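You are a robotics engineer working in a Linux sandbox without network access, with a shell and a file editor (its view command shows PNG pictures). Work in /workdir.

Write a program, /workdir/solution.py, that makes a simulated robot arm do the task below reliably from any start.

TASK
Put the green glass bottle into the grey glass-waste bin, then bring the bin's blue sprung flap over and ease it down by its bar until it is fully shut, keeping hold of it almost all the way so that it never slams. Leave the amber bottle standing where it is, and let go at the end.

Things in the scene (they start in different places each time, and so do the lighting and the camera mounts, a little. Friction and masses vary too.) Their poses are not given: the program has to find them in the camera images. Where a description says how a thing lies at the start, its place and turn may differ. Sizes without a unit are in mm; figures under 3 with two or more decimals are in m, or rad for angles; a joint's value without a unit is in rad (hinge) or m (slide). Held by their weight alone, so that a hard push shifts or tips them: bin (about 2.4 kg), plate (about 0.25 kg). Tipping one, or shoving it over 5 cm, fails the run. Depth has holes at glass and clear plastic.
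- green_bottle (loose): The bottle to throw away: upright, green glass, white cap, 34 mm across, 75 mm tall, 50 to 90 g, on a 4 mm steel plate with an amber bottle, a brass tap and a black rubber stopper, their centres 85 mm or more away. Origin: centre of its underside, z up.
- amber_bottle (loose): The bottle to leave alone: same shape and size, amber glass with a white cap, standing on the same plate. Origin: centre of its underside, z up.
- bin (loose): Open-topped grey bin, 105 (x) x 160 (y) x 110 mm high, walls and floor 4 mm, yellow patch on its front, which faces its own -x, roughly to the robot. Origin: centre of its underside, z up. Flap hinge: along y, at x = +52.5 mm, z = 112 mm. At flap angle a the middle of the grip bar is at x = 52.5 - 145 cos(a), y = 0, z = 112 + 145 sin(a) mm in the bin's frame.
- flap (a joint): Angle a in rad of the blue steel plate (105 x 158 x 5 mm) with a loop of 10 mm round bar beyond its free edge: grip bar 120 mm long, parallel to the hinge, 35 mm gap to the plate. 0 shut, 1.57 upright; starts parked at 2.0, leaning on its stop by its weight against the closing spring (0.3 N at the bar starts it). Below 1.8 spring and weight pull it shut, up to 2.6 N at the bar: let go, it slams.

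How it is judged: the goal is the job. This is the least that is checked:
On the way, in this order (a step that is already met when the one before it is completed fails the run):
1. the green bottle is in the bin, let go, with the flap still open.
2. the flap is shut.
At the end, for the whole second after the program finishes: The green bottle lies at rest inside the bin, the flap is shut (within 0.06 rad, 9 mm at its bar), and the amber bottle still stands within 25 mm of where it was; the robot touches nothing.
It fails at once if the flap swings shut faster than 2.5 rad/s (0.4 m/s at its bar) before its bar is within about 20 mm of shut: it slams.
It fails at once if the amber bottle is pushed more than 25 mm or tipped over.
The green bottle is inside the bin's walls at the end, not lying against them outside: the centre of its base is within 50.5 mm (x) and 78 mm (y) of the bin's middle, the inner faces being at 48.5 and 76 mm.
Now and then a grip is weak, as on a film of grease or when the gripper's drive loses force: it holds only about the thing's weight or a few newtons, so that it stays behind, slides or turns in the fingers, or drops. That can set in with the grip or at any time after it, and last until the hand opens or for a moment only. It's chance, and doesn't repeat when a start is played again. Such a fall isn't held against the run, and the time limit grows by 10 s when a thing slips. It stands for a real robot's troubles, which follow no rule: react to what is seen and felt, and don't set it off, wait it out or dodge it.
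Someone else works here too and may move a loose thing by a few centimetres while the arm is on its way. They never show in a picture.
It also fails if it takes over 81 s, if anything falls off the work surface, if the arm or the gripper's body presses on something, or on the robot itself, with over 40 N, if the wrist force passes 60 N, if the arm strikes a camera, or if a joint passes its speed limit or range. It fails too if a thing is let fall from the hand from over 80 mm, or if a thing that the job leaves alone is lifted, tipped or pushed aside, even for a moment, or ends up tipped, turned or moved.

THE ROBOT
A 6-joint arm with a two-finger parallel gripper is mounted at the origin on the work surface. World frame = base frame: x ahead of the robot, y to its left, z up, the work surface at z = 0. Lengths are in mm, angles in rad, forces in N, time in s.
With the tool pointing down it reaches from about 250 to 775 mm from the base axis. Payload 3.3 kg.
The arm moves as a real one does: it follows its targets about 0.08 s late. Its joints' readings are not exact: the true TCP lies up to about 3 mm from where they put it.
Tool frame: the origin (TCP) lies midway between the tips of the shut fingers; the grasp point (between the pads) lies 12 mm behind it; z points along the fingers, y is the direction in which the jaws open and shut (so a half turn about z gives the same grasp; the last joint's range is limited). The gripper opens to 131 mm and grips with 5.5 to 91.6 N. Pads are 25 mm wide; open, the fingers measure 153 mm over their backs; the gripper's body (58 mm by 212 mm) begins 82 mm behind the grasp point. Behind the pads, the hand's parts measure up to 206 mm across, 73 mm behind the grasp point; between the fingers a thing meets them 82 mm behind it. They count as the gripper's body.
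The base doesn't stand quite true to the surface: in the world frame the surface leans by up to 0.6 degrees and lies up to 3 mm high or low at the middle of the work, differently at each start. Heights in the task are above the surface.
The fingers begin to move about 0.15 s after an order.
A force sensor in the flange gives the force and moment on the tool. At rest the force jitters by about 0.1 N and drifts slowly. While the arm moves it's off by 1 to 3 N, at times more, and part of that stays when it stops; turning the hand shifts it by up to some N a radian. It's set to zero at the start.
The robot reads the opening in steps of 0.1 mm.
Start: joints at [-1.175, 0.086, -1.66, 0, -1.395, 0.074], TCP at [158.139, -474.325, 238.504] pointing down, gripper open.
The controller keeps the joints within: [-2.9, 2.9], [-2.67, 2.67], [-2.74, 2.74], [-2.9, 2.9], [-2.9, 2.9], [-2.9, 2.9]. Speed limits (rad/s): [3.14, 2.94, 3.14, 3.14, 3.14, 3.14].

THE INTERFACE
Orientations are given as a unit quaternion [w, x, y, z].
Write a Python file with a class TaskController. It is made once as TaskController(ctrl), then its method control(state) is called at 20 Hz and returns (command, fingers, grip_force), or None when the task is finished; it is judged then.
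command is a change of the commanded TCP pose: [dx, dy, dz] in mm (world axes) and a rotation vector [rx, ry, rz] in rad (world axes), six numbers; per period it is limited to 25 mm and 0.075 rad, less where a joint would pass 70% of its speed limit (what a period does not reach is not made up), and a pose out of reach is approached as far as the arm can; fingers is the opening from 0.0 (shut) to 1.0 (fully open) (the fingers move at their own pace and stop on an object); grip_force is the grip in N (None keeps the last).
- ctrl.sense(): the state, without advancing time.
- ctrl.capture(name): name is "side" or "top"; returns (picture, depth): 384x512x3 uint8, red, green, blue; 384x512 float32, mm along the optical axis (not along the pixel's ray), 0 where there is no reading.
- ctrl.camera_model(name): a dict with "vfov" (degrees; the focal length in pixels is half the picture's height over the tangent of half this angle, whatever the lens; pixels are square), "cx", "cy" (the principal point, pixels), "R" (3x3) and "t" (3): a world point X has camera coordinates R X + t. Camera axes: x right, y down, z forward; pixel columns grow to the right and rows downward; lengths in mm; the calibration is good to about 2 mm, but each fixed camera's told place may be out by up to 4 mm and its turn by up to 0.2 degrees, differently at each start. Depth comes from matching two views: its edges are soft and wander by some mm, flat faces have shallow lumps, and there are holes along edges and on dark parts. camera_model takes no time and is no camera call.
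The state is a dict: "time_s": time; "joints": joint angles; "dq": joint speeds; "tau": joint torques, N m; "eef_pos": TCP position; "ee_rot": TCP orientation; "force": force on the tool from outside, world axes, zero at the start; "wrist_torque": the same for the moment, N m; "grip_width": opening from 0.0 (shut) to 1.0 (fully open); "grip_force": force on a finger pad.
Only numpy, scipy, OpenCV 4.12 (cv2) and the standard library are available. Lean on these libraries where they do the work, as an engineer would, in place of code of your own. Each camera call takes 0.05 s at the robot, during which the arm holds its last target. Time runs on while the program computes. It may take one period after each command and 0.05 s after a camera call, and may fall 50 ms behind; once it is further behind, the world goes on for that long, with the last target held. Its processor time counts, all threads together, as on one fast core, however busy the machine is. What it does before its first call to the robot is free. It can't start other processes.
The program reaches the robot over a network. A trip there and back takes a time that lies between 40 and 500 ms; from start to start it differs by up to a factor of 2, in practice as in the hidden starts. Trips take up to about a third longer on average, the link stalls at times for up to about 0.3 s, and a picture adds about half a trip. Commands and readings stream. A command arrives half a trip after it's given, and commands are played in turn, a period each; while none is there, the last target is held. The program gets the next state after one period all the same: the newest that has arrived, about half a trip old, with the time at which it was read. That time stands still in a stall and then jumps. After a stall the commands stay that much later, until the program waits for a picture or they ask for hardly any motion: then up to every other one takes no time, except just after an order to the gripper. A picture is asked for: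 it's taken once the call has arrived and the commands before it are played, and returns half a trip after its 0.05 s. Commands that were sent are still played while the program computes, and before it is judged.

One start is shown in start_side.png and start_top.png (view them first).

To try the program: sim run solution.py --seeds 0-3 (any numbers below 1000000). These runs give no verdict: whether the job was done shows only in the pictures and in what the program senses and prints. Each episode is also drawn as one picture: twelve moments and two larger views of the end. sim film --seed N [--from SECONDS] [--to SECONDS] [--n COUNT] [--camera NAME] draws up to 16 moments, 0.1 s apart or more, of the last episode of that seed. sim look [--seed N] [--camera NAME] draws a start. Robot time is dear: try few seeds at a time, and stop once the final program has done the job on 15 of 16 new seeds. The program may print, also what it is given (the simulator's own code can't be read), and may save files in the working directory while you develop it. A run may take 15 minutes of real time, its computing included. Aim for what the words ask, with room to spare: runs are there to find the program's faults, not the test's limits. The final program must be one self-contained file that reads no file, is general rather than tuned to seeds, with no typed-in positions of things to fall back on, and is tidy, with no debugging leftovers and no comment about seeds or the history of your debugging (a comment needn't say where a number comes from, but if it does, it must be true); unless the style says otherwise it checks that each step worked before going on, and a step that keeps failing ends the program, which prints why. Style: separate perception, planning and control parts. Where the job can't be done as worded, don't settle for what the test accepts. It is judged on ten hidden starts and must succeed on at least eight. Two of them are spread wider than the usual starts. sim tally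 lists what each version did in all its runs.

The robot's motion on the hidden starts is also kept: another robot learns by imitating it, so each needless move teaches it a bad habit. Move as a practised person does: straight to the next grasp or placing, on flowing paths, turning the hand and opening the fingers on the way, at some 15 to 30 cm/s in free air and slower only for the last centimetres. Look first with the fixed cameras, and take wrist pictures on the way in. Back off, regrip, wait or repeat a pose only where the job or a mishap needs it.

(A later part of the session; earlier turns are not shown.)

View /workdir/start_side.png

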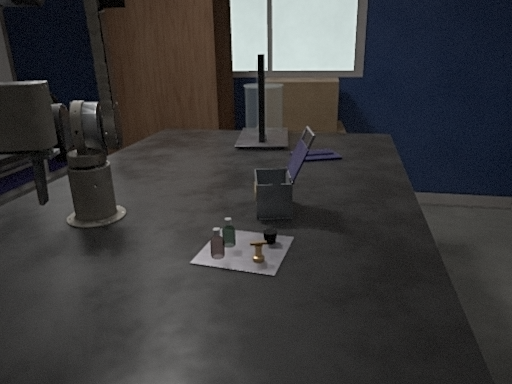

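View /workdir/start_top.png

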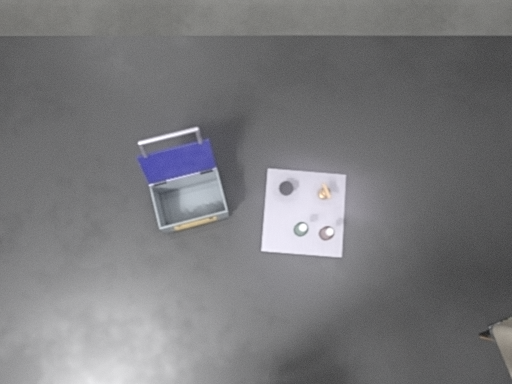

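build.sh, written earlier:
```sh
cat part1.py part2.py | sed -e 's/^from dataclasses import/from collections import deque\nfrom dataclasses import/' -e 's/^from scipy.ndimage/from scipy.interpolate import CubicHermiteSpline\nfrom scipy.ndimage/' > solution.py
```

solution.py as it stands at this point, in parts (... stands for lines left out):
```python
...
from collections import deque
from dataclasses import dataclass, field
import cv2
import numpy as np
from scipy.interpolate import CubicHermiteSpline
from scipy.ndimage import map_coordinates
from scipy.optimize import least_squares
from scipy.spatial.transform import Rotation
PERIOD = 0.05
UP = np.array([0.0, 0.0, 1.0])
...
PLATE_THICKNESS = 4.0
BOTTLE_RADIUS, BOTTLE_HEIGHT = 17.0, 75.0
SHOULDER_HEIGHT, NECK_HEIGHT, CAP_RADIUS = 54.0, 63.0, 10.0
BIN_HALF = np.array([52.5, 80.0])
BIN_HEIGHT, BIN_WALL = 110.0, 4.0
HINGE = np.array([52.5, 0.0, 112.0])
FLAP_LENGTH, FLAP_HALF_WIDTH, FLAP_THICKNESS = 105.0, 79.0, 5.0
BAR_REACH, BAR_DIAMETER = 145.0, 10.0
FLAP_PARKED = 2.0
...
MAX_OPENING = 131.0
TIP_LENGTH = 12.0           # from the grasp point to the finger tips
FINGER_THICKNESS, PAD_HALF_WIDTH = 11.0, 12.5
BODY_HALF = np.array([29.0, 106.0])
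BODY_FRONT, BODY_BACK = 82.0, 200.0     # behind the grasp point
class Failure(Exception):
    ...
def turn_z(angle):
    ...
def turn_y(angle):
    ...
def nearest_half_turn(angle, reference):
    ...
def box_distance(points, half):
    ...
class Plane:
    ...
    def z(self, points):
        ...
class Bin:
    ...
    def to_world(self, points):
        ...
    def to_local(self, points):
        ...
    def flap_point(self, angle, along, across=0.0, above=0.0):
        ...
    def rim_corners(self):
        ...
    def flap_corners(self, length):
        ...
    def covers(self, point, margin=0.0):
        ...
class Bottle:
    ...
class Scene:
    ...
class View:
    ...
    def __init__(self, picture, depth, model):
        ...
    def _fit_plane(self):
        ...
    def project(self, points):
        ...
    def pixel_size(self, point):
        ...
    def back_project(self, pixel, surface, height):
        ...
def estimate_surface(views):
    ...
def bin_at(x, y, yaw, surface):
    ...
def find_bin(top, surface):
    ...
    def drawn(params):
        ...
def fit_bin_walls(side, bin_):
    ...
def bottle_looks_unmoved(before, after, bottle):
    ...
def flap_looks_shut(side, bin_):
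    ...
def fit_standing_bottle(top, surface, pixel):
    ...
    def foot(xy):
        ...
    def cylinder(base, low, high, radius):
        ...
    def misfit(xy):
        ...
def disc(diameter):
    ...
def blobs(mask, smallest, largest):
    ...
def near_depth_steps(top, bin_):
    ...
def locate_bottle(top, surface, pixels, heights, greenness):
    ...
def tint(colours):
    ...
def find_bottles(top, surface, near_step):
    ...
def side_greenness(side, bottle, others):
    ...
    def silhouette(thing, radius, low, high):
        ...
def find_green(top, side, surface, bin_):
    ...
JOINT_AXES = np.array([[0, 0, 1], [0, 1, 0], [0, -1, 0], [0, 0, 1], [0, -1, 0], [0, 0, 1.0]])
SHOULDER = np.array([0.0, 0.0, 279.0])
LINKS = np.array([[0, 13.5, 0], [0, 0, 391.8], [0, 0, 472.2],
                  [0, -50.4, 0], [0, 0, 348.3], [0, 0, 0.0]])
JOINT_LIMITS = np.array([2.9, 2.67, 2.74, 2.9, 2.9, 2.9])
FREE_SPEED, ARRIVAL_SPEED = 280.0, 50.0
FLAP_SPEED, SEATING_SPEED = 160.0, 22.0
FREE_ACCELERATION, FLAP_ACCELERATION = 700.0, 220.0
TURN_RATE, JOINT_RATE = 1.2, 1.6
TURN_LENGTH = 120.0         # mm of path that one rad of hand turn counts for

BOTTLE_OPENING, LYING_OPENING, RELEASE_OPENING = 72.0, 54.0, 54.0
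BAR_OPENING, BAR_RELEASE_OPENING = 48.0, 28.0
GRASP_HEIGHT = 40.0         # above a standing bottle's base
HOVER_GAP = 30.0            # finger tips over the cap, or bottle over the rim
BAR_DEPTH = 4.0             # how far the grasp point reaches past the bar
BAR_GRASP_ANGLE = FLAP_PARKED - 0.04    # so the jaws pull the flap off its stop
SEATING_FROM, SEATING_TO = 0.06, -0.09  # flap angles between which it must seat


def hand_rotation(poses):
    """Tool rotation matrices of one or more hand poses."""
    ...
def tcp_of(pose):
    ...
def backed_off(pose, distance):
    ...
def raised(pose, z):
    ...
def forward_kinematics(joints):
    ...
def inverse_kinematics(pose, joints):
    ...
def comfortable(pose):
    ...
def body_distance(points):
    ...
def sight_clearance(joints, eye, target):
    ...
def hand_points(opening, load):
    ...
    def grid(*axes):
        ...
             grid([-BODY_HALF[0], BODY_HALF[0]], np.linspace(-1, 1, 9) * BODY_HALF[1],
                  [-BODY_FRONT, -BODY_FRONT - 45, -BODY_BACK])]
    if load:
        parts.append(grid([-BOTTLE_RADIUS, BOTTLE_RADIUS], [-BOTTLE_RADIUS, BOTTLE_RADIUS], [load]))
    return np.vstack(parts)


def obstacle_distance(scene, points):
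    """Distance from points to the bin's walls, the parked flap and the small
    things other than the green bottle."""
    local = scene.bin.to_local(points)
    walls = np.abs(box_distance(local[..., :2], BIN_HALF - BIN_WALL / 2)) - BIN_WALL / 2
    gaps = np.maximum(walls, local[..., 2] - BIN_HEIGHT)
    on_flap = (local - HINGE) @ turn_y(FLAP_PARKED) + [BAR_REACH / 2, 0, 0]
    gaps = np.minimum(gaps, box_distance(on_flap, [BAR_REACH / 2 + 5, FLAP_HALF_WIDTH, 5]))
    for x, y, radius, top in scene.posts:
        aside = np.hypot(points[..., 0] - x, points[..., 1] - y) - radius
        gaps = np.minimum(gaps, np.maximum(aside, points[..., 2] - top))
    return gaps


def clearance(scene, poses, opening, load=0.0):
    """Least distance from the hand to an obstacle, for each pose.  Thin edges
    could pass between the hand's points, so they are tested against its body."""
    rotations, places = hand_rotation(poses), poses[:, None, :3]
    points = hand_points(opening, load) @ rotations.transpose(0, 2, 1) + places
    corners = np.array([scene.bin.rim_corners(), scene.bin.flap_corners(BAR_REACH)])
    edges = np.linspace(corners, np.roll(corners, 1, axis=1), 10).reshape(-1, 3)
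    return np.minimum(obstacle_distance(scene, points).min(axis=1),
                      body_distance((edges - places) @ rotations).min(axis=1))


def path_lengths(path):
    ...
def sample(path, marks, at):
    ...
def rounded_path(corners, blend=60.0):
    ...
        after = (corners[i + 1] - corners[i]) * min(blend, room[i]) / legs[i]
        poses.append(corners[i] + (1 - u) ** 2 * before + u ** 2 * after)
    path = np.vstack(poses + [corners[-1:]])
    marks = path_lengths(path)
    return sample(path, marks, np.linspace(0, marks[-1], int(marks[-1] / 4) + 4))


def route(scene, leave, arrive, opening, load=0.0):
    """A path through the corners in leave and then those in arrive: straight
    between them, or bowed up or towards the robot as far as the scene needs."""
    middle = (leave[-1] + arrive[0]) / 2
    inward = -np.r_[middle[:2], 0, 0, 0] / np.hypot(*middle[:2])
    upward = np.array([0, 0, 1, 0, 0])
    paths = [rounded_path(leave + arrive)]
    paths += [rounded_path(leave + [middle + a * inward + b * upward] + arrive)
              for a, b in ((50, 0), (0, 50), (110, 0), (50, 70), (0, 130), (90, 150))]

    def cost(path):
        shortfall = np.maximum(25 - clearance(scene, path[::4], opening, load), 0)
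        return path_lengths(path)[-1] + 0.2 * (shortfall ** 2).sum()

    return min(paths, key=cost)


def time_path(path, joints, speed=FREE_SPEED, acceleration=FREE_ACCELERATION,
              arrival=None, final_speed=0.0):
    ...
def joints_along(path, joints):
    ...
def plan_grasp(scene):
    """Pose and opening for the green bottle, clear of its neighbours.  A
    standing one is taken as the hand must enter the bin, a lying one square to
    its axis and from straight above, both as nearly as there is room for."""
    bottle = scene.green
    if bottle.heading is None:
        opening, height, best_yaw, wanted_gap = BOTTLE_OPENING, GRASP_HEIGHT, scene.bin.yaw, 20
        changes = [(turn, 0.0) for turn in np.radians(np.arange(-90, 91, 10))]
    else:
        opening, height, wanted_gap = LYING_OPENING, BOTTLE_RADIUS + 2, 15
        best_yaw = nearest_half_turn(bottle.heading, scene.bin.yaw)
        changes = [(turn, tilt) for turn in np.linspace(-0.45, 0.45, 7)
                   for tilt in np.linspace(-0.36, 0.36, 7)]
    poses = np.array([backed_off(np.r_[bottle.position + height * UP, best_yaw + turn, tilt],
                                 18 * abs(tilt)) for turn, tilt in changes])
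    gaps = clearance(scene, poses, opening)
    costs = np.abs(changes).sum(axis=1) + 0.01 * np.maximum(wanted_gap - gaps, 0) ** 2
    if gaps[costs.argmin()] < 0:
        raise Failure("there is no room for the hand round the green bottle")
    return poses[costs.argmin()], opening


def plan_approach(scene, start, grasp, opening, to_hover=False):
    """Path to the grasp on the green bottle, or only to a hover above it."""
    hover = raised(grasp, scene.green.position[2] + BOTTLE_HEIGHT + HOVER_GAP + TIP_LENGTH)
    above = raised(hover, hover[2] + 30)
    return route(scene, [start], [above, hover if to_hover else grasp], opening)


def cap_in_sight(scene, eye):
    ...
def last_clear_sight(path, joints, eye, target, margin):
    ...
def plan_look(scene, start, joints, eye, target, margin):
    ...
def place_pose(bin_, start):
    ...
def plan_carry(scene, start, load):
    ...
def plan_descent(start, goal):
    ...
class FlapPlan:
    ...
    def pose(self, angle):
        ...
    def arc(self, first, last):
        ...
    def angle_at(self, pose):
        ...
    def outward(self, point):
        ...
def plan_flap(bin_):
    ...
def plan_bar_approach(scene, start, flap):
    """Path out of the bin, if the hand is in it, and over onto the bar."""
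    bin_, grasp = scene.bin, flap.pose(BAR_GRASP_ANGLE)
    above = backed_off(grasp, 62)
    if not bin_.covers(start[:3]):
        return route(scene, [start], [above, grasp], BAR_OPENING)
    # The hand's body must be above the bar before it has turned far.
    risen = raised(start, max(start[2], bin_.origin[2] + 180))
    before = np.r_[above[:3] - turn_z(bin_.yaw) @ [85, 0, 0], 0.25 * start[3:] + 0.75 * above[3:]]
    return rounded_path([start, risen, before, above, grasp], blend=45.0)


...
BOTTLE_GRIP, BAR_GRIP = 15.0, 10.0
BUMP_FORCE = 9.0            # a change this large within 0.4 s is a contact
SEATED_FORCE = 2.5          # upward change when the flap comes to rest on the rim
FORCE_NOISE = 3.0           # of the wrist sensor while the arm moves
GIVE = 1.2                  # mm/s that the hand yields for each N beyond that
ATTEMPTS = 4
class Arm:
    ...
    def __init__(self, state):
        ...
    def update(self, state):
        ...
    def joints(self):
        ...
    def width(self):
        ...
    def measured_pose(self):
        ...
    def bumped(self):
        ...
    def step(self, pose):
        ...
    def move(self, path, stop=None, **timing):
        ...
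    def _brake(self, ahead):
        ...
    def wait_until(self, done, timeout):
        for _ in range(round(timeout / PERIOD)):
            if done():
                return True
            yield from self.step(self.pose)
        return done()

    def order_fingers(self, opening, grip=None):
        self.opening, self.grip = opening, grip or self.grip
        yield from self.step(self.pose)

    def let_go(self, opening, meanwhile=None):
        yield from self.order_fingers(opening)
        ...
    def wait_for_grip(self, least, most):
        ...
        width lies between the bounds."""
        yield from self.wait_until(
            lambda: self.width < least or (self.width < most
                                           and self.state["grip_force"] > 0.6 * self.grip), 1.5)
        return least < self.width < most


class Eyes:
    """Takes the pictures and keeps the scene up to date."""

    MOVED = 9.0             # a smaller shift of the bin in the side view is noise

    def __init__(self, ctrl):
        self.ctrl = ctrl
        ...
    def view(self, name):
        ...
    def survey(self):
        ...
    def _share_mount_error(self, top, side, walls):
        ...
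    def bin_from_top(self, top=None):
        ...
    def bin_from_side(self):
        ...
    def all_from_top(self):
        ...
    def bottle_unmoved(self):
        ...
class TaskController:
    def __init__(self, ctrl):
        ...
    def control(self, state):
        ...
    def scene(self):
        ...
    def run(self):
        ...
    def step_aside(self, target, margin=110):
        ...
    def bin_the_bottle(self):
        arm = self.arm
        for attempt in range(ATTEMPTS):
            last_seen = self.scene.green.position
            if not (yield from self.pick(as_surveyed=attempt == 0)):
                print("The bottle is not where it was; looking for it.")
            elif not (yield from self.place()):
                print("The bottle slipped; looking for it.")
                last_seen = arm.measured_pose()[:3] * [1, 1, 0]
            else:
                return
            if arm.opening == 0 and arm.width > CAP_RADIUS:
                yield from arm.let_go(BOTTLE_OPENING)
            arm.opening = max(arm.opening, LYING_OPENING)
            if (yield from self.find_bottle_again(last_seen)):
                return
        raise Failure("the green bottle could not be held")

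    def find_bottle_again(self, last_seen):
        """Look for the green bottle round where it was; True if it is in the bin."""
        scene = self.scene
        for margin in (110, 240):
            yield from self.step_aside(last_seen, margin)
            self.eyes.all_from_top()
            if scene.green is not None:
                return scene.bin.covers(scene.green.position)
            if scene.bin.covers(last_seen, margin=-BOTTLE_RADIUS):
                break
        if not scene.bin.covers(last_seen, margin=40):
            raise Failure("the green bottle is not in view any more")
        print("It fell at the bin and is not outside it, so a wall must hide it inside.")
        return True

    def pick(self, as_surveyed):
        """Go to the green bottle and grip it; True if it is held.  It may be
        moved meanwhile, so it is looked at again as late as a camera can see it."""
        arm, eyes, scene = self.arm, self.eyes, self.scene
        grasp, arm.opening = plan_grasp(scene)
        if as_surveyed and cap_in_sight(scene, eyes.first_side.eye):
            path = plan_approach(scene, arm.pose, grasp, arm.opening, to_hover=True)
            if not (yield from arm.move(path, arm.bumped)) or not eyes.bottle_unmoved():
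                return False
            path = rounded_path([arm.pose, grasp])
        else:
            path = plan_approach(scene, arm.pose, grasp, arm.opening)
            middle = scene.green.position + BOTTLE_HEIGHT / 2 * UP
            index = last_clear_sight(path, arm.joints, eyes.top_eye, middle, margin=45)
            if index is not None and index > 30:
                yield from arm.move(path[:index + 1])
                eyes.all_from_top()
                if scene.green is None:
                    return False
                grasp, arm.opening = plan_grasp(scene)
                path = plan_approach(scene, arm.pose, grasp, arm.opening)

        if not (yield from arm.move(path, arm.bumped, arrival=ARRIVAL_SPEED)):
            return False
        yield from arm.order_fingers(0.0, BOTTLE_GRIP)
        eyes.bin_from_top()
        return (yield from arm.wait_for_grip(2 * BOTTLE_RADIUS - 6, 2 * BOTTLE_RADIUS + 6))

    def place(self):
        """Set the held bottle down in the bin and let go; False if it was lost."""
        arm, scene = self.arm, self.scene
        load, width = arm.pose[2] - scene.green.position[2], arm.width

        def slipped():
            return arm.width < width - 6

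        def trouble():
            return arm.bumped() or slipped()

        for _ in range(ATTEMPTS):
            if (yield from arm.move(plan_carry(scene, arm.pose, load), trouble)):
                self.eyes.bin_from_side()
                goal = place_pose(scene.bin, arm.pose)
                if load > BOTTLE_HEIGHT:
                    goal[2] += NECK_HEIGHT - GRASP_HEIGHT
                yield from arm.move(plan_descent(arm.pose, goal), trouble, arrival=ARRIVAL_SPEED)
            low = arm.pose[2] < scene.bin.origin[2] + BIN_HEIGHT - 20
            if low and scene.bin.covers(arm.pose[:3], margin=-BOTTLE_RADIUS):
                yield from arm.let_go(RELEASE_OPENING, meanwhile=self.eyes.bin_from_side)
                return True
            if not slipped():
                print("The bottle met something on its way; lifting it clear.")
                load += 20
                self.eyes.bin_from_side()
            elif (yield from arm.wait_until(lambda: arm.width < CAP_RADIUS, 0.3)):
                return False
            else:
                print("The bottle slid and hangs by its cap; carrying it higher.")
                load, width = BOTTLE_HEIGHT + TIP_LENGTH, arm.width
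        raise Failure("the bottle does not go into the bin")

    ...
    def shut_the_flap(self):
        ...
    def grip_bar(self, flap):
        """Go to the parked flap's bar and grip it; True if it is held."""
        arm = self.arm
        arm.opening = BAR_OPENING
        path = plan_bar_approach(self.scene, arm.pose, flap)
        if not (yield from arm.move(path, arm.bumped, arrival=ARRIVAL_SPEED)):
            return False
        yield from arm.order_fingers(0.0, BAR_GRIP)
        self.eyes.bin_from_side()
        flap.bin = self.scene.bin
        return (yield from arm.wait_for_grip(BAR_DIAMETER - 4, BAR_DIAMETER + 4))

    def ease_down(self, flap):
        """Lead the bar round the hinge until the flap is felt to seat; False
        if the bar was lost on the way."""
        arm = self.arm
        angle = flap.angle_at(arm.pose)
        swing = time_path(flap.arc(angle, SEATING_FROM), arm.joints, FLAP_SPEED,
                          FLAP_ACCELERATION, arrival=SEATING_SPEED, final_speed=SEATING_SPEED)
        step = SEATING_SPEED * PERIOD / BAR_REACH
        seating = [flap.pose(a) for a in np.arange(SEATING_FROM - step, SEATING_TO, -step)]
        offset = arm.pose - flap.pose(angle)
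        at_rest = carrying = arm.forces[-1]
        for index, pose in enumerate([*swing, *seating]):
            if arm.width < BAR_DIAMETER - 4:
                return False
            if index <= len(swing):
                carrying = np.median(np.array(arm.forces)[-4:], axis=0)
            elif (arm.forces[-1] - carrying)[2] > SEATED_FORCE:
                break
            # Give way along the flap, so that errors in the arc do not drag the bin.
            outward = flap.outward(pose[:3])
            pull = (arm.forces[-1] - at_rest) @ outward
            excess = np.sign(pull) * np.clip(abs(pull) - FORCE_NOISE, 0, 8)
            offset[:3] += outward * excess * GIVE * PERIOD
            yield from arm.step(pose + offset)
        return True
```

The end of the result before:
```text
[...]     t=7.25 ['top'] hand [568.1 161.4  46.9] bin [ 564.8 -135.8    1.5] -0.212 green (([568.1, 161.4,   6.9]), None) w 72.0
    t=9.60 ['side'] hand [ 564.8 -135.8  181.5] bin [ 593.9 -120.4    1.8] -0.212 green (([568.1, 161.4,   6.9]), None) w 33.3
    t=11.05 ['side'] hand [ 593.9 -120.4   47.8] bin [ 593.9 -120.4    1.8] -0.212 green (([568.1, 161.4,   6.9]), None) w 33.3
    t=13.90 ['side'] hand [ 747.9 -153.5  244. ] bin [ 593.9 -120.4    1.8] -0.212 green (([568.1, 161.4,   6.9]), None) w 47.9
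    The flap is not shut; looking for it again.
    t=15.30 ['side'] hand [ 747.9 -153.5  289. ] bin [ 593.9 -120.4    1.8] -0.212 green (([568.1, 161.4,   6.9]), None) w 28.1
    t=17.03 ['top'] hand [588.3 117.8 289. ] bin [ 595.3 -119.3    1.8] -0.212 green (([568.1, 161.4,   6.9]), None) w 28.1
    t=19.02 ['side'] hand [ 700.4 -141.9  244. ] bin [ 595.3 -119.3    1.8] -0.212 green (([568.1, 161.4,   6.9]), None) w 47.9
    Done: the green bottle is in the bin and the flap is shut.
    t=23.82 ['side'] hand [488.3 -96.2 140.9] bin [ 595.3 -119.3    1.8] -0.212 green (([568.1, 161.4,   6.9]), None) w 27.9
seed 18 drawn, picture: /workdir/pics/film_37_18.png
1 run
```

```bash
cd /workdir; python3 - <<'E'
def between(a,b,new):
    global s
    i=s.index(a);j=s.index(b,i) if b else len(s)
    s=s[:i]+new+s[j:]
def rep(a,b):
    global s
    assert a in s,a
    s=s.replace(a,b)
s=open('part2.py').read()
rep('''BAR_DEPTH = 4.0 ''','''FLAP_ROOM = 30.0            # extra room round the flap, as the bin may be moved
BAR_DEPTH = 4.0 ''')
rep("def obstacle_distance(scene, points):","def obstacle_distance(scene, points, flap_room=0.0):")
rep('''    gaps = np.minimum(gaps, box_distance(on_flap, [BAR_REACH / 2 + 5, FLAP_HALF_WIDTH, 5]))
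''','''    flap_half = [(BAR_REACH + BAR_DIAMETER) / 2, FLAP_HALF_WIDTH, BAR_DIAMETER / 2]
    gaps = np.minimum(gaps, box_distance(on_flap, flap_half) - flap_room)
''')
rep("def clearance(scene, poses, opening, load=0.0):","def clearance(scene, poses, opening, load=0.0, flap_room=0.0):")
rep("obstacle_distance(scene, points).min(axis=1)","obstacle_distance(scene, points, flap_room).min(axis=1)")
rep("def route(scene, leave, arrive, opening, load=0.0):","def route(scene, leave, arrive, opening, load=0.0, flap_room=FLAP_ROOM):")
rep("clearance(scene, path[::4], opening, load), 0)","clearance(scene, path[::4], opening, load, flap_room), 0)")
rep("[above, grasp], BAR_OPENING)","[above, grasp], BAR_OPENING, flap_room=0.0)")
rep('''        opening, height, best_yaw, wanted_gap = BOTTLE_OPENING, GRASP_HEIGHT, scene.bin.yaw, 20
''','''        opening, height, flap_room = BOTTLE_OPENING, GRASP_HEIGHT, FLAP_ROOM
        best_yaw = scene.bin.yaw
''')
rep("opening, height, wanted_gap = LYING_OPENING, BOTTLE_RADIUS + 2, 15","opening, height, flap_room = LYING_OPENING, BOTTLE_RADIUS + 2, 0.0")
between("    gaps = clearance(scene, poses, opening)\n","def plan_approach",'''    shortfall = np.maximum(20 - clearance(scene, poses, opening, flap_room=flap_room), 0)
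    costs = np.abs(changes).sum(axis=1) + 0.01 * shortfall ** 2
    costs[clearance(scene, poses, opening) < 0] = np.inf
    if np.isinf(costs.min()):
        raise Failure("there is no room for the hand round the green bottle")
    return poses[costs.argmin()], opening


''')
between("    def order_fingers","class Eyes",'''    def let_go(self, opening, meanwhile=lambda: None):
        self.opening = opening
        yield from self.step(self.pose)
        meanwhile()
        if not (yield from self.wait_until(lambda: self.width > opening - 8, 2.0)):
            raise Failure("the fingers do not open")

    def close_on(self, size, grip, meanwhile):
        """Shut the fingers; True if they stop on a thing of the given size.
        A grip that does not come up to force is taken once more."""
        least, most = 0.8 * size - 2, 1.2 * size + 2
        for last_try in (False, True):
            self.opening, self.grip = 0.0, grip
            yield from self.step(self.pose)
            meanwhile()
            yield from self.wait_until(lambda: self.width < most, 1.5)
            settled = yield from self.wait_until(
                lambda: self.width < least or self.state["grip_force"] > 0.6 * grip, 0.6)
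            if settled or last_try or self.width > most:
                return least < self.width < most
            print("The grip feels weak; taking it again.")
            yield from self.let_go(size + 20)


''')
between("        yield from arm.order_fingers(0.0, BOTTLE_GRIP)","    def place(",'''        return (yield from arm.close_on(2 * BOTTLE_RADIUS, BOTTLE_GRIP, eyes.bin_from_top))

''')
between("        yield from arm.order_fingers(0.0, BAR_GRIP)","    def ease_down(",'''        held = yield from arm.close_on(BAR_DIAMETER, BAR_GRIP, self.eyes.bin_from_side)
        flap.bin = self.scene.bin
        return held

''')
rep('''            self.eyes.all_from_top()
            if scene.green is not None:
                return''','''            yield from self.look_until_still()
            if scene.green is not None:
                return''')
rep('''    def pick(self''','''    def look_until_still(self):
        """Look from the top, and again while a lying bottle still rolls."""
        scene, before = self.scene, None
        for _ in range(12):
            self.eyes.all_from_top()
            green = scene.green
            if green is None or green.heading is None or scene.bin.covers(green.position):
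                return
            if before is not None and np.linalg.norm(green.position - before) < 3:
                return
            before = green.position
            yield from self.arm.wait_until(lambda: False, 0.3)

    def pick(self''')
rep('''                print("The bottle is not where it was; looking for it.")''','''                print("The bottle was moved or missed; looking for it.")''')
open('part2.py','w').write(s)
E
sh build.sh; cat solution.py; awk 'length>100' solution.py; python3 -m pyflakes solution.py
```

```text
"""Put the green bottle into the glass bin, then ease the bin's flap shut.

Three parts: perception (pictures -> Scene), planning (Scene -> timed hand
poses) and control (streams the poses and checks every step).

Units are mm, rad, N and s.  A hand pose is [x, y, z, yaw, tilt]: the grasp
point, the heading of the tool's x axis (the jaws open square to it), and the
lean of the hand about that axis, 0 being straight down.
"""
from collections import deque
from dataclasses import dataclass, field

import cv2
import numpy as np
from scipy.interpolate import CubicHermiteSpline
from scipy.ndimage import map_coordinates
from scipy.optimize import least_squares
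from scipy.spatial.transform import Rotation

PERIOD = 0.05
UP = np.array([0.0, 0.0, 1.0])

# The things.
PLATE_THICKNESS = 4.0
BOTTLE_RADIUS, BOTTLE_HEIGHT = 17.0, 75.0
SHOULDER_HEIGHT, NECK_HEIGHT, CAP_RADIUS = 54.0, 63.0, 10.0
BIN_HALF = np.array([52.5, 80.0])
BIN_HEIGHT, BIN_WALL = 110.0, 4.0
HINGE = np.array([52.5, 0.0, 112.0])
FLAP_LENGTH, FLAP_HALF_WIDTH, FLAP_THICKNESS = 105.0, 79.0, 5.0
BAR_REACH, BAR_DIAMETER = 145.0, 10.0
FLAP_PARKED = 2.0

# The hand.
MAX_OPENING = 131.0
TIP_LENGTH = 12.0           # from the grasp point to the finger tips
FINGER_THICKNESS, PAD_HALF_WIDTH = 11.0, 12.5
BODY_HALF = np.array([29.0, 106.0])
BODY_FRONT, BODY_BACK = 82.0, 200.0     # behind the grasp point


class Failure(Exception):
    """A step could not be done; the message says why."""


def turn_z(angle):
    c, s = np.cos(angle), np.sin(angle)
    return np.array([[c, -s, 0.0], [s, c, 0.0], [0.0, 0.0, 1.0]])


def turn_y(angle):
    c, s = np.cos(angle), np.sin(angle)
    return np.array([[c, 0.0, s], [0.0, 1.0, 0.0], [-s, 0.0, c]])


def nearest_half_turn(angle, reference):
    """The angle, give or take half turns, that is closest to the reference."""
    return reference + (angle - reference + np.pi / 2) % np.pi - np.pi / 2


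def box_distance(points, half):
    """Signed distance from points to a box centred on the origin."""
    excess = np.abs(points) - half
    return (np.linalg.norm(np.maximum(excess, 0), axis=-1)
            + np.minimum(excess.max(axis=-1), 0))


# =============================================================================
# Perception
# =============================================================================

@dataclass
class Plane:
    """The work surface, z = level + slope . (xy - centre)."""
    centre: np.ndarray
    level: float
    slope: np.ndarray

    def z(self, points):
        return self.level + (points[..., :2] - self.centre) @ self.slope


@dataclass
class Bin:
    origin: np.ndarray
    yaw: float

    def to_world(self, points):
        return self.origin + np.asarray(points) @ turn_z(self.yaw).T

    def to_local(self, points):
        return (np.asarray(points) - self.origin) @ turn_z(self.yaw)

    def flap_point(self, angle, along, across=0.0, above=0.0):
        """World position of a point fixed to the flap."""
        return self.to_world(HINGE + turn_y(angle) @ [-along, across, above])

    def rim_corners(self):
        return self.to_world([[x * BIN_HALF[0], y * BIN_HALF[1], BIN_HEIGHT]
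                              for x, y in ((1, 1), (1, -1), (-1, -1), (-1, 1))])

    def flap_corners(self, length):
        """Corners of the parked flap, taken to be of the given length."""
        return np.array([self.flap_point(FLAP_PARKED, along, side * FLAP_HALF_WIDTH)
                         for along, side in ((0, 1), (length, 1), (length, -1), (0, -1))])

    def covers(self, point, margin=0.0):
        return box_distance(self.to_local(point)[..., :2], BIN_HALF) < margin


@dataclass
class Bottle:
    position: np.ndarray        # on the support, below the middle of the glass
    greenness: float            # positive for green, negative for amber
    heading: float = None       # of its axis if it lies, None if it stands


@dataclass
class Scene:
    surface: Plane
    bin: Bin
    green: Bottle = None
    posts: list = field(default_factory=list)   # (x, y, radius, top) to avoid


class View:
    """One picture with its depth, as points in the world frame."""

    def __init__(self, picture, depth, model):
        self.rgb = picture.astype(np.float32)
        self.depth = depth
        self.valid = depth > 0
        self.R, self.t = np.asarray(model["R"]), np.asarray(model["t"])
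        self.focal = depth.shape[0] / 2 / np.tan(np.radians(model["vfov"]) / 2)
        self.principal = np.array([model["cx"], model["cy"]])
        self.eye = -self.R.T @ self.t
        across = (np.arange(depth.shape[1]) - model["cx"]) / self.focal
        down = (np.arange(depth.shape[0])[:, None] - model["cy"]) / self.focal
        local = cv2.merge([across.astype(np.float32) * depth,
                           down.astype(np.float32) * depth, depth])
        self.points = cv2.transform(local, np.c_[self.R.T, self.eye])
        self.plane = self._fit_plane()
        self.height = cv2.transform(self.points, np.array(
            [[*-self.plane.slope, 1.0, -self.plane.z(np.zeros(2))]]))
        self.height[~self.valid] = np.nan

    def _fit_plane(self):
        """The surface as this camera's depth sees it, within the arm's reach."""
        points = self.points[::6, ::6][self.valid[::6, ::6]].astype(float)
        reach = np.hypot(points[:, 0], points[:, 1])
        points = points[(np.abs(points[:, 2]) < 25) & (reach > 250)
                        & (reach < 775) & (points[:, 0] > 0.7 * reach)]
        if len(points) < 100:
            raise Failure("the work surface is not in view")
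        centre = points[:, :2].mean(axis=0)
        terms = np.c_[np.ones(len(points)), points[:, :2] - centre]
        keep = np.ones(len(points), bool)
        for _ in range(3):
            fit = np.linalg.lstsq(terms[keep], points[keep, 2], rcond=None)[0]
            error = points[:, 2] - terms @ fit
            keep = np.abs(error) <= 2.5 * error[keep].std()
        return Plane(centre, fit[0], fit[1:])

    def project(self, points):
        local = np.asarray(points) @ self.R.T + self.t
        return local[..., :2] / local[..., 2:] * self.focal + self.principal

    def pixel_size(self, point):
        return (self.R[2] @ point + self.t[2]) / self.focal

    def back_project(self, pixel, surface, height):
        """Where a pixel's ray is at the given height above the surface."""
        ray = np.r_[(np.asarray(pixel) - self.principal) / self.focal, 1] @ self.R
        point = self.eye
        for _ in range(3):
            point = self.eye + ray * (surface.z(point) + height - self.eye[2]) / ray[2]
        return point


def estimate_surface(views):
    """Depth gives the surface's lean well, but its level only to several mm,
    so the level is drawn towards the nominal z = 0."""
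    centre = views[0].plane.centre
    level = np.mean([view.plane.z(centre) for view in views])
    slope = np.mean([view.plane.slope for view in views], axis=0)
    return Plane(centre, float(np.clip(0.4 * level, -3, 3)), slope)


def bin_at(x, y, yaw, surface):
    return Bin(np.array([x, y, surface.z(np.array([x, y]))]), yaw)


def find_bin(top, surface):
    """The bin's pose from its parked flap in the top view, or None."""
    blue = top.rgb[..., 2] - 0.5 * (top.rgb[..., 0] + top.rgb[..., 1])
    is_blue = blue > 0.22 * (top.rgb[..., 2] + 10)
    on_flap = is_blue & (top.height > 100) & (top.height < 230)
    count, labels = cv2.connectedComponents(is_blue.astype(np.uint8))
    votes = np.bincount(labels[on_flap], minlength=count)
    if votes.max() < 500:
        return None
    region = labels == votes.argmax()

    # A rough pose from the plate's slope in depth and its middle in colour.
    points = top.points[region & on_flap].astype(float)
    rise = np.linalg.lstsq(np.c_[points[:, :2], np.ones(len(points))],
                           points[:, 2], rcond=None)[0]
    yaw = np.arctan2(rise[1], rise[0])
    offset = Bin(np.zeros(3), yaw).flap_point(FLAP_PARKED, FLAP_LENGTH / 2 + 4)
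    rows, cols = np.nonzero(region)
    middle = top.back_project([cols.mean(), rows.mean()], surface, offset[2])
    guess = np.r_[middle[:2] - offset[:2], yaw]

    # The exact pose from the outline of the plate's free edge and sides.
    rough, home = bin_at(*guess, surface), Bin(np.zeros(3), 0.0)
    outline, normals = [], []
    for ends in ([(FLAP_LENGTH, -72), (FLAP_LENGTH, 72)],
                 [(95, FLAP_HALF_WIDTH), (15, FLAP_HALF_WIDTH)],
                 [(15, -FLAP_HALF_WIDTH), (95, -FLAP_HALF_WIDTH)]):
        edges = np.array([[home.flap_point(FLAP_PARKED, *end, above) for end in ends]
                          for above in (-FLAP_THICKNESS / 2, FLAP_THICKNESS / 2)])
        pixels = top.project(rough.to_world(edges))
        run = pixels[0, 1] - pixels[0, 0]
        outward = np.array([-run[1], run[0]]) / np.linalg.norm(run)
        outline.append(np.linspace(*edges[np.argmax(pixels[:, 0] @ outward)], 24))
        normals.append(np.tile(outward, (24, 1)))
    outline, normals = np.vstack(outline), np.vstack(normals)

    def drawn(params):
        return top.project(bin_at(*params, surface).to_world(outline))

    least_blue = 0.25 * np.median(blue[region])
    for span in (9.0, 4.0, 4.0):
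        pixels = drawn(guess)
        probes = pixels[:, None] + normals[:, None] * np.linspace(-span, span, 41)[:, None]
        profiles = map_coordinates(blue, [probes[..., 1], probes[..., 0]], order=1)
        half_level = 0.5 * profiles[:, :4].mean(axis=1, keepdims=True)  # follows shadows
        inside = profiles > np.maximum(half_level, least_blue)
        seen = inside[:, 0] & ~inside[:, -1]
        if seen.sum() < 36:
            return None
        found = pixels + normals * (2 * span * inside.mean(axis=1) - span)[:, None]
        fit = least_squares(lambda p: ((drawn(p) - found) * normals).sum(axis=1)[seen],
                            guess, loss="soft_l1", f_scale=0.5, x_scale=[1, 1, 0.01],
                            max_nfev=8)
        guess = fit.x

    bin_ = bin_at(*guess, surface)
    expected = cv2.contourArea(top.project(bin_.flap_corners(FLAP_LENGTH)).astype(np.float32))
    in_full_view = region.sum() > 0.9 * expected
    return bin_ if in_full_view and np.median(np.abs(fit.fun)) < 1.0 else None


def fit_bin_walls(side, bin_):
    """(x, y) of the bin's walls in the side view's depth, searched near the
    given pose, and the number of points that lie on them."""
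    points = side.points[(side.height > 20) & (side.height < 95)].astype(float)
    points = bin_.to_local(points[bin_.covers(points, margin=60)])[:, :2]
    if len(points) < 100:
        return bin_.origin[:2], 0
    walls = BIN_HALF - BIN_WALL / 2
    shifts = np.mgrid[-48:49:8, -48:49:8].reshape(2, -1).T
    errors = box_distance(points[::len(points) // 150 + 1] - shifts[:, None], walls)
    fit = least_squares(lambda shift: box_distance(points - shift, walls),
                        shifts[np.minimum(np.abs(errors), 15).sum(axis=1).argmin()] + 0.5,
                        loss="soft_l1", f_scale=3.0, x_scale=10.0, max_nfev=15)
    return bin_.to_world([*fit.x, 0])[:2], int((np.abs(fit.fun) < 8).sum())


def bottle_looks_unmoved(before, after, bottle):
    """True if a standing bottle's cap and shoulder are at the same place in
    two side views."""
    col, row = np.round(before.project(bottle.position + NECK_HEIGHT * UP)).astype(int)
    slack = 4
    template = before.rgb[row - 5:row + 9, col - 6:col + 7]
    region = after.rgb[row - 5 - slack:row + 9 + slack, col - 6 - slack:col + 7 + slack]
    if region.shape[:2] != (14 + 2 * slack, 13 + 2 * slack):
        return False
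    _, best, _, place = cv2.minMaxLoc(cv2.matchTemplate(region, template, cv2.TM_CCOEFF_NORMED))
    return best > 0.7 and place == (slack, slack)


def flap_looks_shut(side, bin_):
    """True if the bin's opening is covered and nothing stands above it."""
    over = side.valid & bin_.covers(side.points, margin=-15)
    heights = side.height[over]
    level = np.abs(heights - HINGE[2]) < 15
    return level.sum() > 50 and level.mean() > 0.7


def fit_standing_bottle(top, surface, pixel):
    """Position of a standing bottle, by matching a drawing of its glass and
    cap to the picture round the given pixel.  The holes in depth count as a
    fourth colour, which still tells where glare washes the picture out."""
    col, row = np.round(pixel).astype(int)
    rows, cols = np.mgrid[row - 11:row + 12, col - 11:col + 12].reshape(2, -1)
    patch = np.clip(rows, 0, top.rgb.shape[0] - 1), np.clip(cols, 0, top.rgb.shape[1] - 1)
    colours = np.c_[top.rgb[patch], 50.0 * top.valid[patch]]
    grid = np.c_[cols, rows]

    def foot(xy):
        return np.r_[xy, surface.z(xy) + PLATE_THICKNESS]

    def cylinder(base, low, high, radius):
        first, last = top.project([base + low * UP, base + high * UP])
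        run = last - first
        along = np.clip((grid - first) @ run / (run @ run + 1e-9), 0, 1)
        distance = np.linalg.norm(grid - first - along[:, None] * run, axis=1)
        size = radius / top.pixel_size(base + (low + high) / 2 * UP)
        return 0.5 + 0.5 * np.tanh((size - distance) / 0.8)

    def misfit(xy):
        cap = cylinder(foot(xy), NECK_HEIGHT, BOTTLE_HEIGHT, CAP_RADIUS)
        glass = cylinder(foot(xy), 0, SHOULDER_HEIGHT, BOTTLE_RADIUS) * (1 - cap)
        shares = np.c_[cap, glass, 1 - cap - glass]
        tints = np.linalg.lstsq(shares, colours, rcond=None)[0]
        return (shares @ tints - colours).ravel()

    start = top.back_project(pixel, surface, PLATE_THICKNESS + BOTTLE_HEIGHT / 2)[:2]
    return foot(least_squares(misfit, start, bounds=(start - 8, start + 8),
                              max_nfev=10).x)


def disc(diameter):
    return cv2.getStructuringElement(cv2.MORPH_ELLIPSE, (diameter, diameter))


def blobs(mask, smallest, largest):
    """Rows and columns of each connected region of a fitting area."""
    count, labels, stats, _ = cv2.connectedComponentsWithStats(mask.astype(np.uint8))
    for label in range(1, count):
        left, upper, width, height, area = stats[label]
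        if smallest <= area <= largest:
            rows, cols = np.nonzero(labels[upper:upper + height, left:left + width] == label)
            yield rows + upper, cols + left


def near_depth_steps(top, bin_):
    """Mask of the pixels next to the bin's rim, its flap, the arm or the
    table's edge, where depth has holes and false heights."""
    steps = ((top.height > 95) | (top.height < -40)).astype(np.uint8)
    rim, flap = bin_.rim_corners(), bin_.flap_corners(BAR_REACH + BAR_DIAMETER)
    cv2.polylines(steps, [np.round(top.project(rim)).astype(np.int32)], True, 1)
    cv2.fillConvexPoly(steps, np.round(top.project(flap)).astype(np.int32), 1)
    return cv2.dilate(steps, disc(15)) > 0


def locate_bottle(top, surface, pixels, heights, greenness):
    """A standing or lying bottle from the pixels of its glass and the heights
    measured round them."""
    moments = cv2.moments(cv2.convexHull(pixels.astype(np.int32)))
< truncated lines 352-861 >
...ore) > BUMP_FORCE
                and np.linalg.norm(now) > np.linalg.norm(before))

    def step(self, pose):
        (old, old_rotation), (new, new_rotation) = tcp_of(self.pose), tcp_of(pose)
        turn = Rotation.from_matrix(new_rotation @ old_rotation.T).as_rotvec()
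        self.pose = np.array(pose)
        yield np.r_[new - old, turn], self.opening / MAX_OPENING, self.grip

    def move(self, path, stop=None, **timing):
        """Follow the path; False if stop() cut it short."""
        poses = time_path(path, self.joints, **timing)
        self.forces = deque([self.forces[-1]], self.forces.maxlen)
        for index, pose in enumerate(poses):
            if stop is not None and stop():
                yield from self._brake(poses[index:])
                return False
            yield from self.step(pose)
        return True

    def _brake(self, ahead):
        """After a contact go back to where it was felt; else run out gently."""
        if self.bumped():
            felt = np.r_[self.measured_pose()[:3] + 3 * UP, self.pose[3:]]
            ahead = np.linspace(self.pose, felt, 4)[1:]
        else:
            path = np.vstack([self.pose, ahead])
            ahead = sample(path, np.arange(len(path)), np.cumsum([0.8, 0.6, 0.4, 0.2]))
        for pose in ahead:
            yield from self.step(pose)

    def wait_until(self, done, timeout):
        for _ in range(round(timeout / PERIOD)):
            if done():
                return True
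            yield from self.step(self.pose)
        return done()

    def let_go(self, opening, meanwhile=lambda: None):
        self.opening = opening
        yield from self.step(self.pose)
        meanwhile()
        if not (yield from self.wait_until(lambda: self.width > opening - 8, 2.0)):
            raise Failure("the fingers do not open")

    def close_on(self, size, grip, meanwhile):
        """Shut the fingers; True if they stop on a thing of the given size.
        A grip that does not come up to force is taken once more."""
        least, most = 0.8 * size - 2, 1.2 * size + 2
        for last_try in (False, True):
            self.opening, self.grip = 0.0, grip
            yield from self.step(self.pose)
            meanwhile()
            yield from self.wait_until(lambda: self.width < most, 1.5)
            settled = yield from self.wait_until(
                lambda: self.width < least or self.state["grip_force"] > 0.6 * grip, 0.6)
            if settled or last_try or self.width > most:
                return least < self.width < most
            print("The grip feels weak; taking it again.")
            yield from self.let_go(size + 20)


class Eyes:
    """Takes the pictures and keeps the scene up to date."""

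    MOVED = 9.0             # a smaller shift of the bin in the side view is noise

    def __init__(self, ctrl):
        self.ctrl = ctrl
        self.models = {name: dict(ctrl.camera_model(name)) for name in ("top", "side")}
        self.scene = None
        self.top_eye = None
        self.first_side = None
        self.wall_bias = None       # of the side view's fit against the top view's
        self.wall_points = None     # how many the side view shows when nothing hides them

    def view(self, name):
        return View(*self.ctrl.capture(name), self.models[name])

    def survey(self):
        """Find everything, with the arm out of the way."""
        top, side = self.view("top"), self.view("side")
        surface = estimate_surface([top, side])
        bin_ = find_bin(top, surface)
        if bin_ is None:
            raise Failure("the bin with its flap parked open is not in view")
        self.scene, self.top_eye, self.first_side = Scene(surface, bin_), top.eye, side
        walls, self.wall_points = fit_bin_walls(side, bin_)
        self._share_mount_error(top, side, walls)
        self.wall_bias = walls - bin_.origin[:2]
        self.scene.green, self.scene.posts = find_green(top, side, surface, bin_)

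    def _share_mount_error(self, top, side, walls):
        """Across the side camera's line of sight both cameras place the bin
        about equally well, so shift the top one by half their disagreement."""
        bin_ = self.scene.bin
        across = np.cross(bin_.origin - side.eye, UP)
        across /= np.linalg.norm(across)
        shift = across * np.clip((walls - bin_.origin[:2]) @ across[:2] / 2, -4, 4)
        self.models["top"]["t"] = top.t = top.t - top.R @ shift
        top.eye = top.eye + shift
        bin_.origin = bin_.origin + shift

    def bin_from_top(self, top=None):
        """Find the bin again by its parked flap; True if that is in view."""
        bin_ = find_bin(top or self.view("top"), self.scene.surface)
        self.scene.bin = bin_ or self.scene.bin
        return bin_ is not None

    def bin_from_side(self):
        """Follow the bin, if the side view shows clearly that it was moved."""
        bin_ = self.scene.bin
        walls, points = fit_bin_walls(self.view("side"), bin_)
        place = walls - self.wall_bias
        if (points > 0.55 * self.wall_points > 0
                and np.linalg.norm(place - bin_.origin[:2]) > self.MOVED):
            self.scene.bin = bin_at(*place, bin_.yaw, self.scene.surface)

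    def all_from_top(self):
        """Find the bin and the small things again; hidden ones are kept."""
        scene, top = self.scene, self.view("top")
        self.bin_from_top(top)
        scene.green, posts = find_green(top, self.first_side, scene.surface, scene.bin)
        hidden = [old for old in scene.posts
                  if all(np.hypot(old[0] - new[0], old[1] - new[1]) > 50 for new in posts)]
        scene.posts = posts + hidden

    def bottle_unmoved(self):
        """True if the green bottle still stands as in the survey."""
        return bottle_looks_unmoved(self.first_side, self.view("side"), self.scene.green)


class TaskController:
    def __init__(self, ctrl):
        self.ctrl = ctrl
        self.arm = self.eyes = None
        self.job = self.run()

    def control(self, state):
        if self.arm is None:
            self.arm, self.eyes = Arm(state), Eyes(self.ctrl)
        self.arm.update(state)
        try:
            return next(self.job, None)
        except Failure as failure:
            print(f"Giving up: {failure}.")
            return None

    @property
    def scene(self):
        return self.eyes.scene

    def run(self):
        self.eyes.survey()
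        if self.scene.green is None:
            raise Failure("the green bottle is not in view")
        yield from self.bin_the_bottle()
        yield from self.shut_the_flap()
        print("Done: the green bottle is in the bin and the flap is shut.")

    def step_aside(self, target, margin=110):
        arm = self.arm
        yield from arm.move(plan_look(self.scene, arm.pose, arm.joints,
                                      self.eyes.top_eye, target, margin))

    # --- The bottle ----------------------------------------------------------

    def bin_the_bottle(self):
        arm = self.arm
        for attempt in range(ATTEMPTS):
            last_seen = self.scene.green.position
            if not (yield from self.pick(as_surveyed=attempt == 0)):
                print("The bottle was moved or missed; looking for it.")
            elif not (yield from self.place()):
                print("The bottle slipped; looking for it.")
                last_seen = arm.measured_pose()[:3] * [1, 1, 0]
            else:
                return
            if arm.opening == 0 and arm.width > CAP_RADIUS:
                yield from arm.let_go(BOTTLE_OPENING)
            arm.opening = max(arm.opening, LYING_OPENING)
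            if (yield from self.find_bottle_again(last_seen)):
                return
        raise Failure("the green bottle could not be held")

    def find_bottle_again(self, last_seen):
        """Look for the green bottle round where it was; True if it is in the bin."""
        scene = self.scene
        for margin in (110, 240):
            yield from self.step_aside(last_seen, margin)
            yield from self.look_until_still()
            if scene.green is not None:
                return scene.bin.covers(scene.green.position)
            if scene.bin.covers(last_seen, margin=-BOTTLE_RADIUS):
                break
        if not scene.bin.covers(last_seen, margin=40):
            raise Failure("the green bottle is not in view any more")
        print("It fell at the bin and is not outside it, so a wall must hide it inside.")
        return True

    def look_until_still(self):
        """Look from the top, and again while a lying bottle still rolls."""
        scene, before = self.scene, None
        for _ in range(12):
            self.eyes.all_from_top()
            green = scene.green
            if green is None or green.heading is None or scene.bin.covers(green.position):
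                return
            if before is not None and np.linalg.norm(green.position - before) < 3:
                return
            before = green.position
            yield from self.arm.wait_until(lambda: False, 0.3)

    def pick(self, as_surveyed):
        """Go to the green bottle and grip it; True if it is held.  It may be
        moved meanwhile, so it is looked at again as late as a camera can see it."""
        arm, eyes, scene = self.arm, self.eyes, self.scene
        grasp, arm.opening = plan_grasp(scene)
        if as_surveyed and cap_in_sight(scene, eyes.first_side.eye):
            path = plan_approach(scene, arm.pose, grasp, arm.opening, to_hover=True)
            if not (yield from arm.move(path, arm.bumped)) or not eyes.bottle_unmoved():
                return False
            path = rounded_path([arm.pose, grasp])
        else:
            path = plan_approach(scene, arm.pose, grasp, arm.opening)
            middle = scene.green.position + BOTTLE_HEIGHT / 2 * UP
            index = last_clear_sight(path, arm.joints, eyes.top_eye, middle, margin=45)
            if index is not None and index > 30:
                yield from arm.move(path[:index + 1])
                eyes.all_from_top()
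                if scene.green is None:
                    return False
                grasp, arm.opening = plan_grasp(scene)
                path = plan_approach(scene, arm.pose, grasp, arm.opening)

        if not (yield from arm.move(path, arm.bumped, arrival=ARRIVAL_SPEED)):
            return False
        return (yield from arm.close_on(2 * BOTTLE_RADIUS, BOTTLE_GRIP, eyes.bin_from_top))

    def place(self):
        """Set the held bottle down in the bin and let go; False if it was lost."""
        arm, scene = self.arm, self.scene
        load, width = arm.pose[2] - scene.green.position[2], arm.width

        def slipped():
            return arm.width < width - 6

        def trouble():
            return arm.bumped() or slipped()

        for _ in range(ATTEMPTS):
            if (yield from arm.move(plan_carry(scene, arm.pose, load), trouble)):
                self.eyes.bin_from_side()
                goal = place_pose(scene.bin, arm.pose)
                if load > BOTTLE_HEIGHT:
                    goal[2] += NECK_HEIGHT - GRASP_HEIGHT
                yield from arm.move(plan_descent(arm.pose, goal), trouble, arrival=ARRIVAL_SPEED)
            low = arm.pose[2] < scene.bin.origin[2] + BIN_HEIGHT - 20
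            if low and scene.bin.covers(arm.pose[:3], margin=-BOTTLE_RADIUS):
                yield from arm.let_go(RELEASE_OPENING, meanwhile=self.eyes.bin_from_side)
                return True
            if not slipped():
                print("The bottle met something on its way; lifting it clear.")
                load += 20
                self.eyes.bin_from_side()
            elif (yield from arm.wait_until(lambda: arm.width < CAP_RADIUS, 0.3)):
                return False
            else:
                print("The bottle slid and hangs by its cap; carrying it higher.")
                load, width = BOTTLE_HEIGHT + TIP_LENGTH, arm.width
        raise Failure("the bottle does not go into the bin")

    # --- The flap ------------------------------------------------------------

    def shut_the_flap(self):
        arm = self.arm
        for _ in range(ATTEMPTS):
            flap = plan_flap(self.scene.bin)
            eased = (yield from self.grip_bar(flap)) and (yield from self.ease_down(flap))
            yield from arm.let_go(max(arm.opening, BAR_RELEASE_OPENING))
            yield from arm.move(rounded_path([arm.pose, backed_off(arm.pose, 45)]))
            if flap_looks_shut(self.eyes.view("side"), self.scene.bin):
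                if not eased:
                    raise Failure("the bar got away and the flap fell shut by itself")
                return
            print("The flap is not shut; looking for it again.")
            yield from self.step_aside(self.scene.bin.flap_point(FLAP_PARKED, FLAP_LENGTH / 2), 130)
            if not self.eyes.bin_from_top():
                raise Failure("the flap is seen neither shut nor parked")
        raise Failure("the flap's bar could not be held")

    def grip_bar(self, flap):
        """Go to the parked flap's bar and grip it; True if it is held."""
        arm = self.arm
        arm.opening = BAR_OPENING
        path = plan_bar_approach(self.scene, arm.pose, flap)
        if not (yield from arm.move(path, arm.bumped, arrival=ARRIVAL_SPEED)):
            return False
        held = yield from arm.close_on(BAR_DIAMETER, BAR_GRIP, self.eyes.bin_from_side)
        flap.bin = self.scene.bin
        return held

    def ease_down(self, flap):
        """Lead the bar round the hinge until the flap is felt to seat; False
        if the bar was lost on the way."""
        arm = self.arm
        angle = flap.angle_at(arm.pose)
        swing = time_path(flap.arc(angle, SEATING_FROM), arm.joints, FLAP_SPEED,
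                          FLAP_ACCELERATION, arrival=SEATING_SPEED, final_speed=SEATING_SPEED)
        step = SEATING_SPEED * PERIOD / BAR_REACH
        seating = [flap.pose(a) for a in np.arange(SEATING_FROM - step, SEATING_TO, -step)]
        offset = arm.pose - flap.pose(angle)
        at_rest = carrying = arm.forces[-1]
        for index, pose in enumerate([*swing, *seating]):
            if arm.width < BAR_DIAMETER - 4:
                return False
            if index <= len(swing):
                carrying = np.median(np.array(arm.forces)[-4:], axis=0)
            elif (arm.forces[-1] - carrying)[2] > SEATED_FORCE:
                break
            # Give way along the flap, so that errors in the arc do not drag the bin.
            outward = flap.outward(pose[:3])
            pull = (arm.forces[-1] - at_rest) @ outward
            excess = np.sign(pull) * np.clip(abs(pull) - FORCE_NOISE, 0, 8)
            offset[:3] += outward * excess * GIVE * PERIOD
            yield from arm.step(pose + offset)
        return True
            bottle.greenness += side_greenness(side, bottle, [b for b in bottles if b is not bottle])
```

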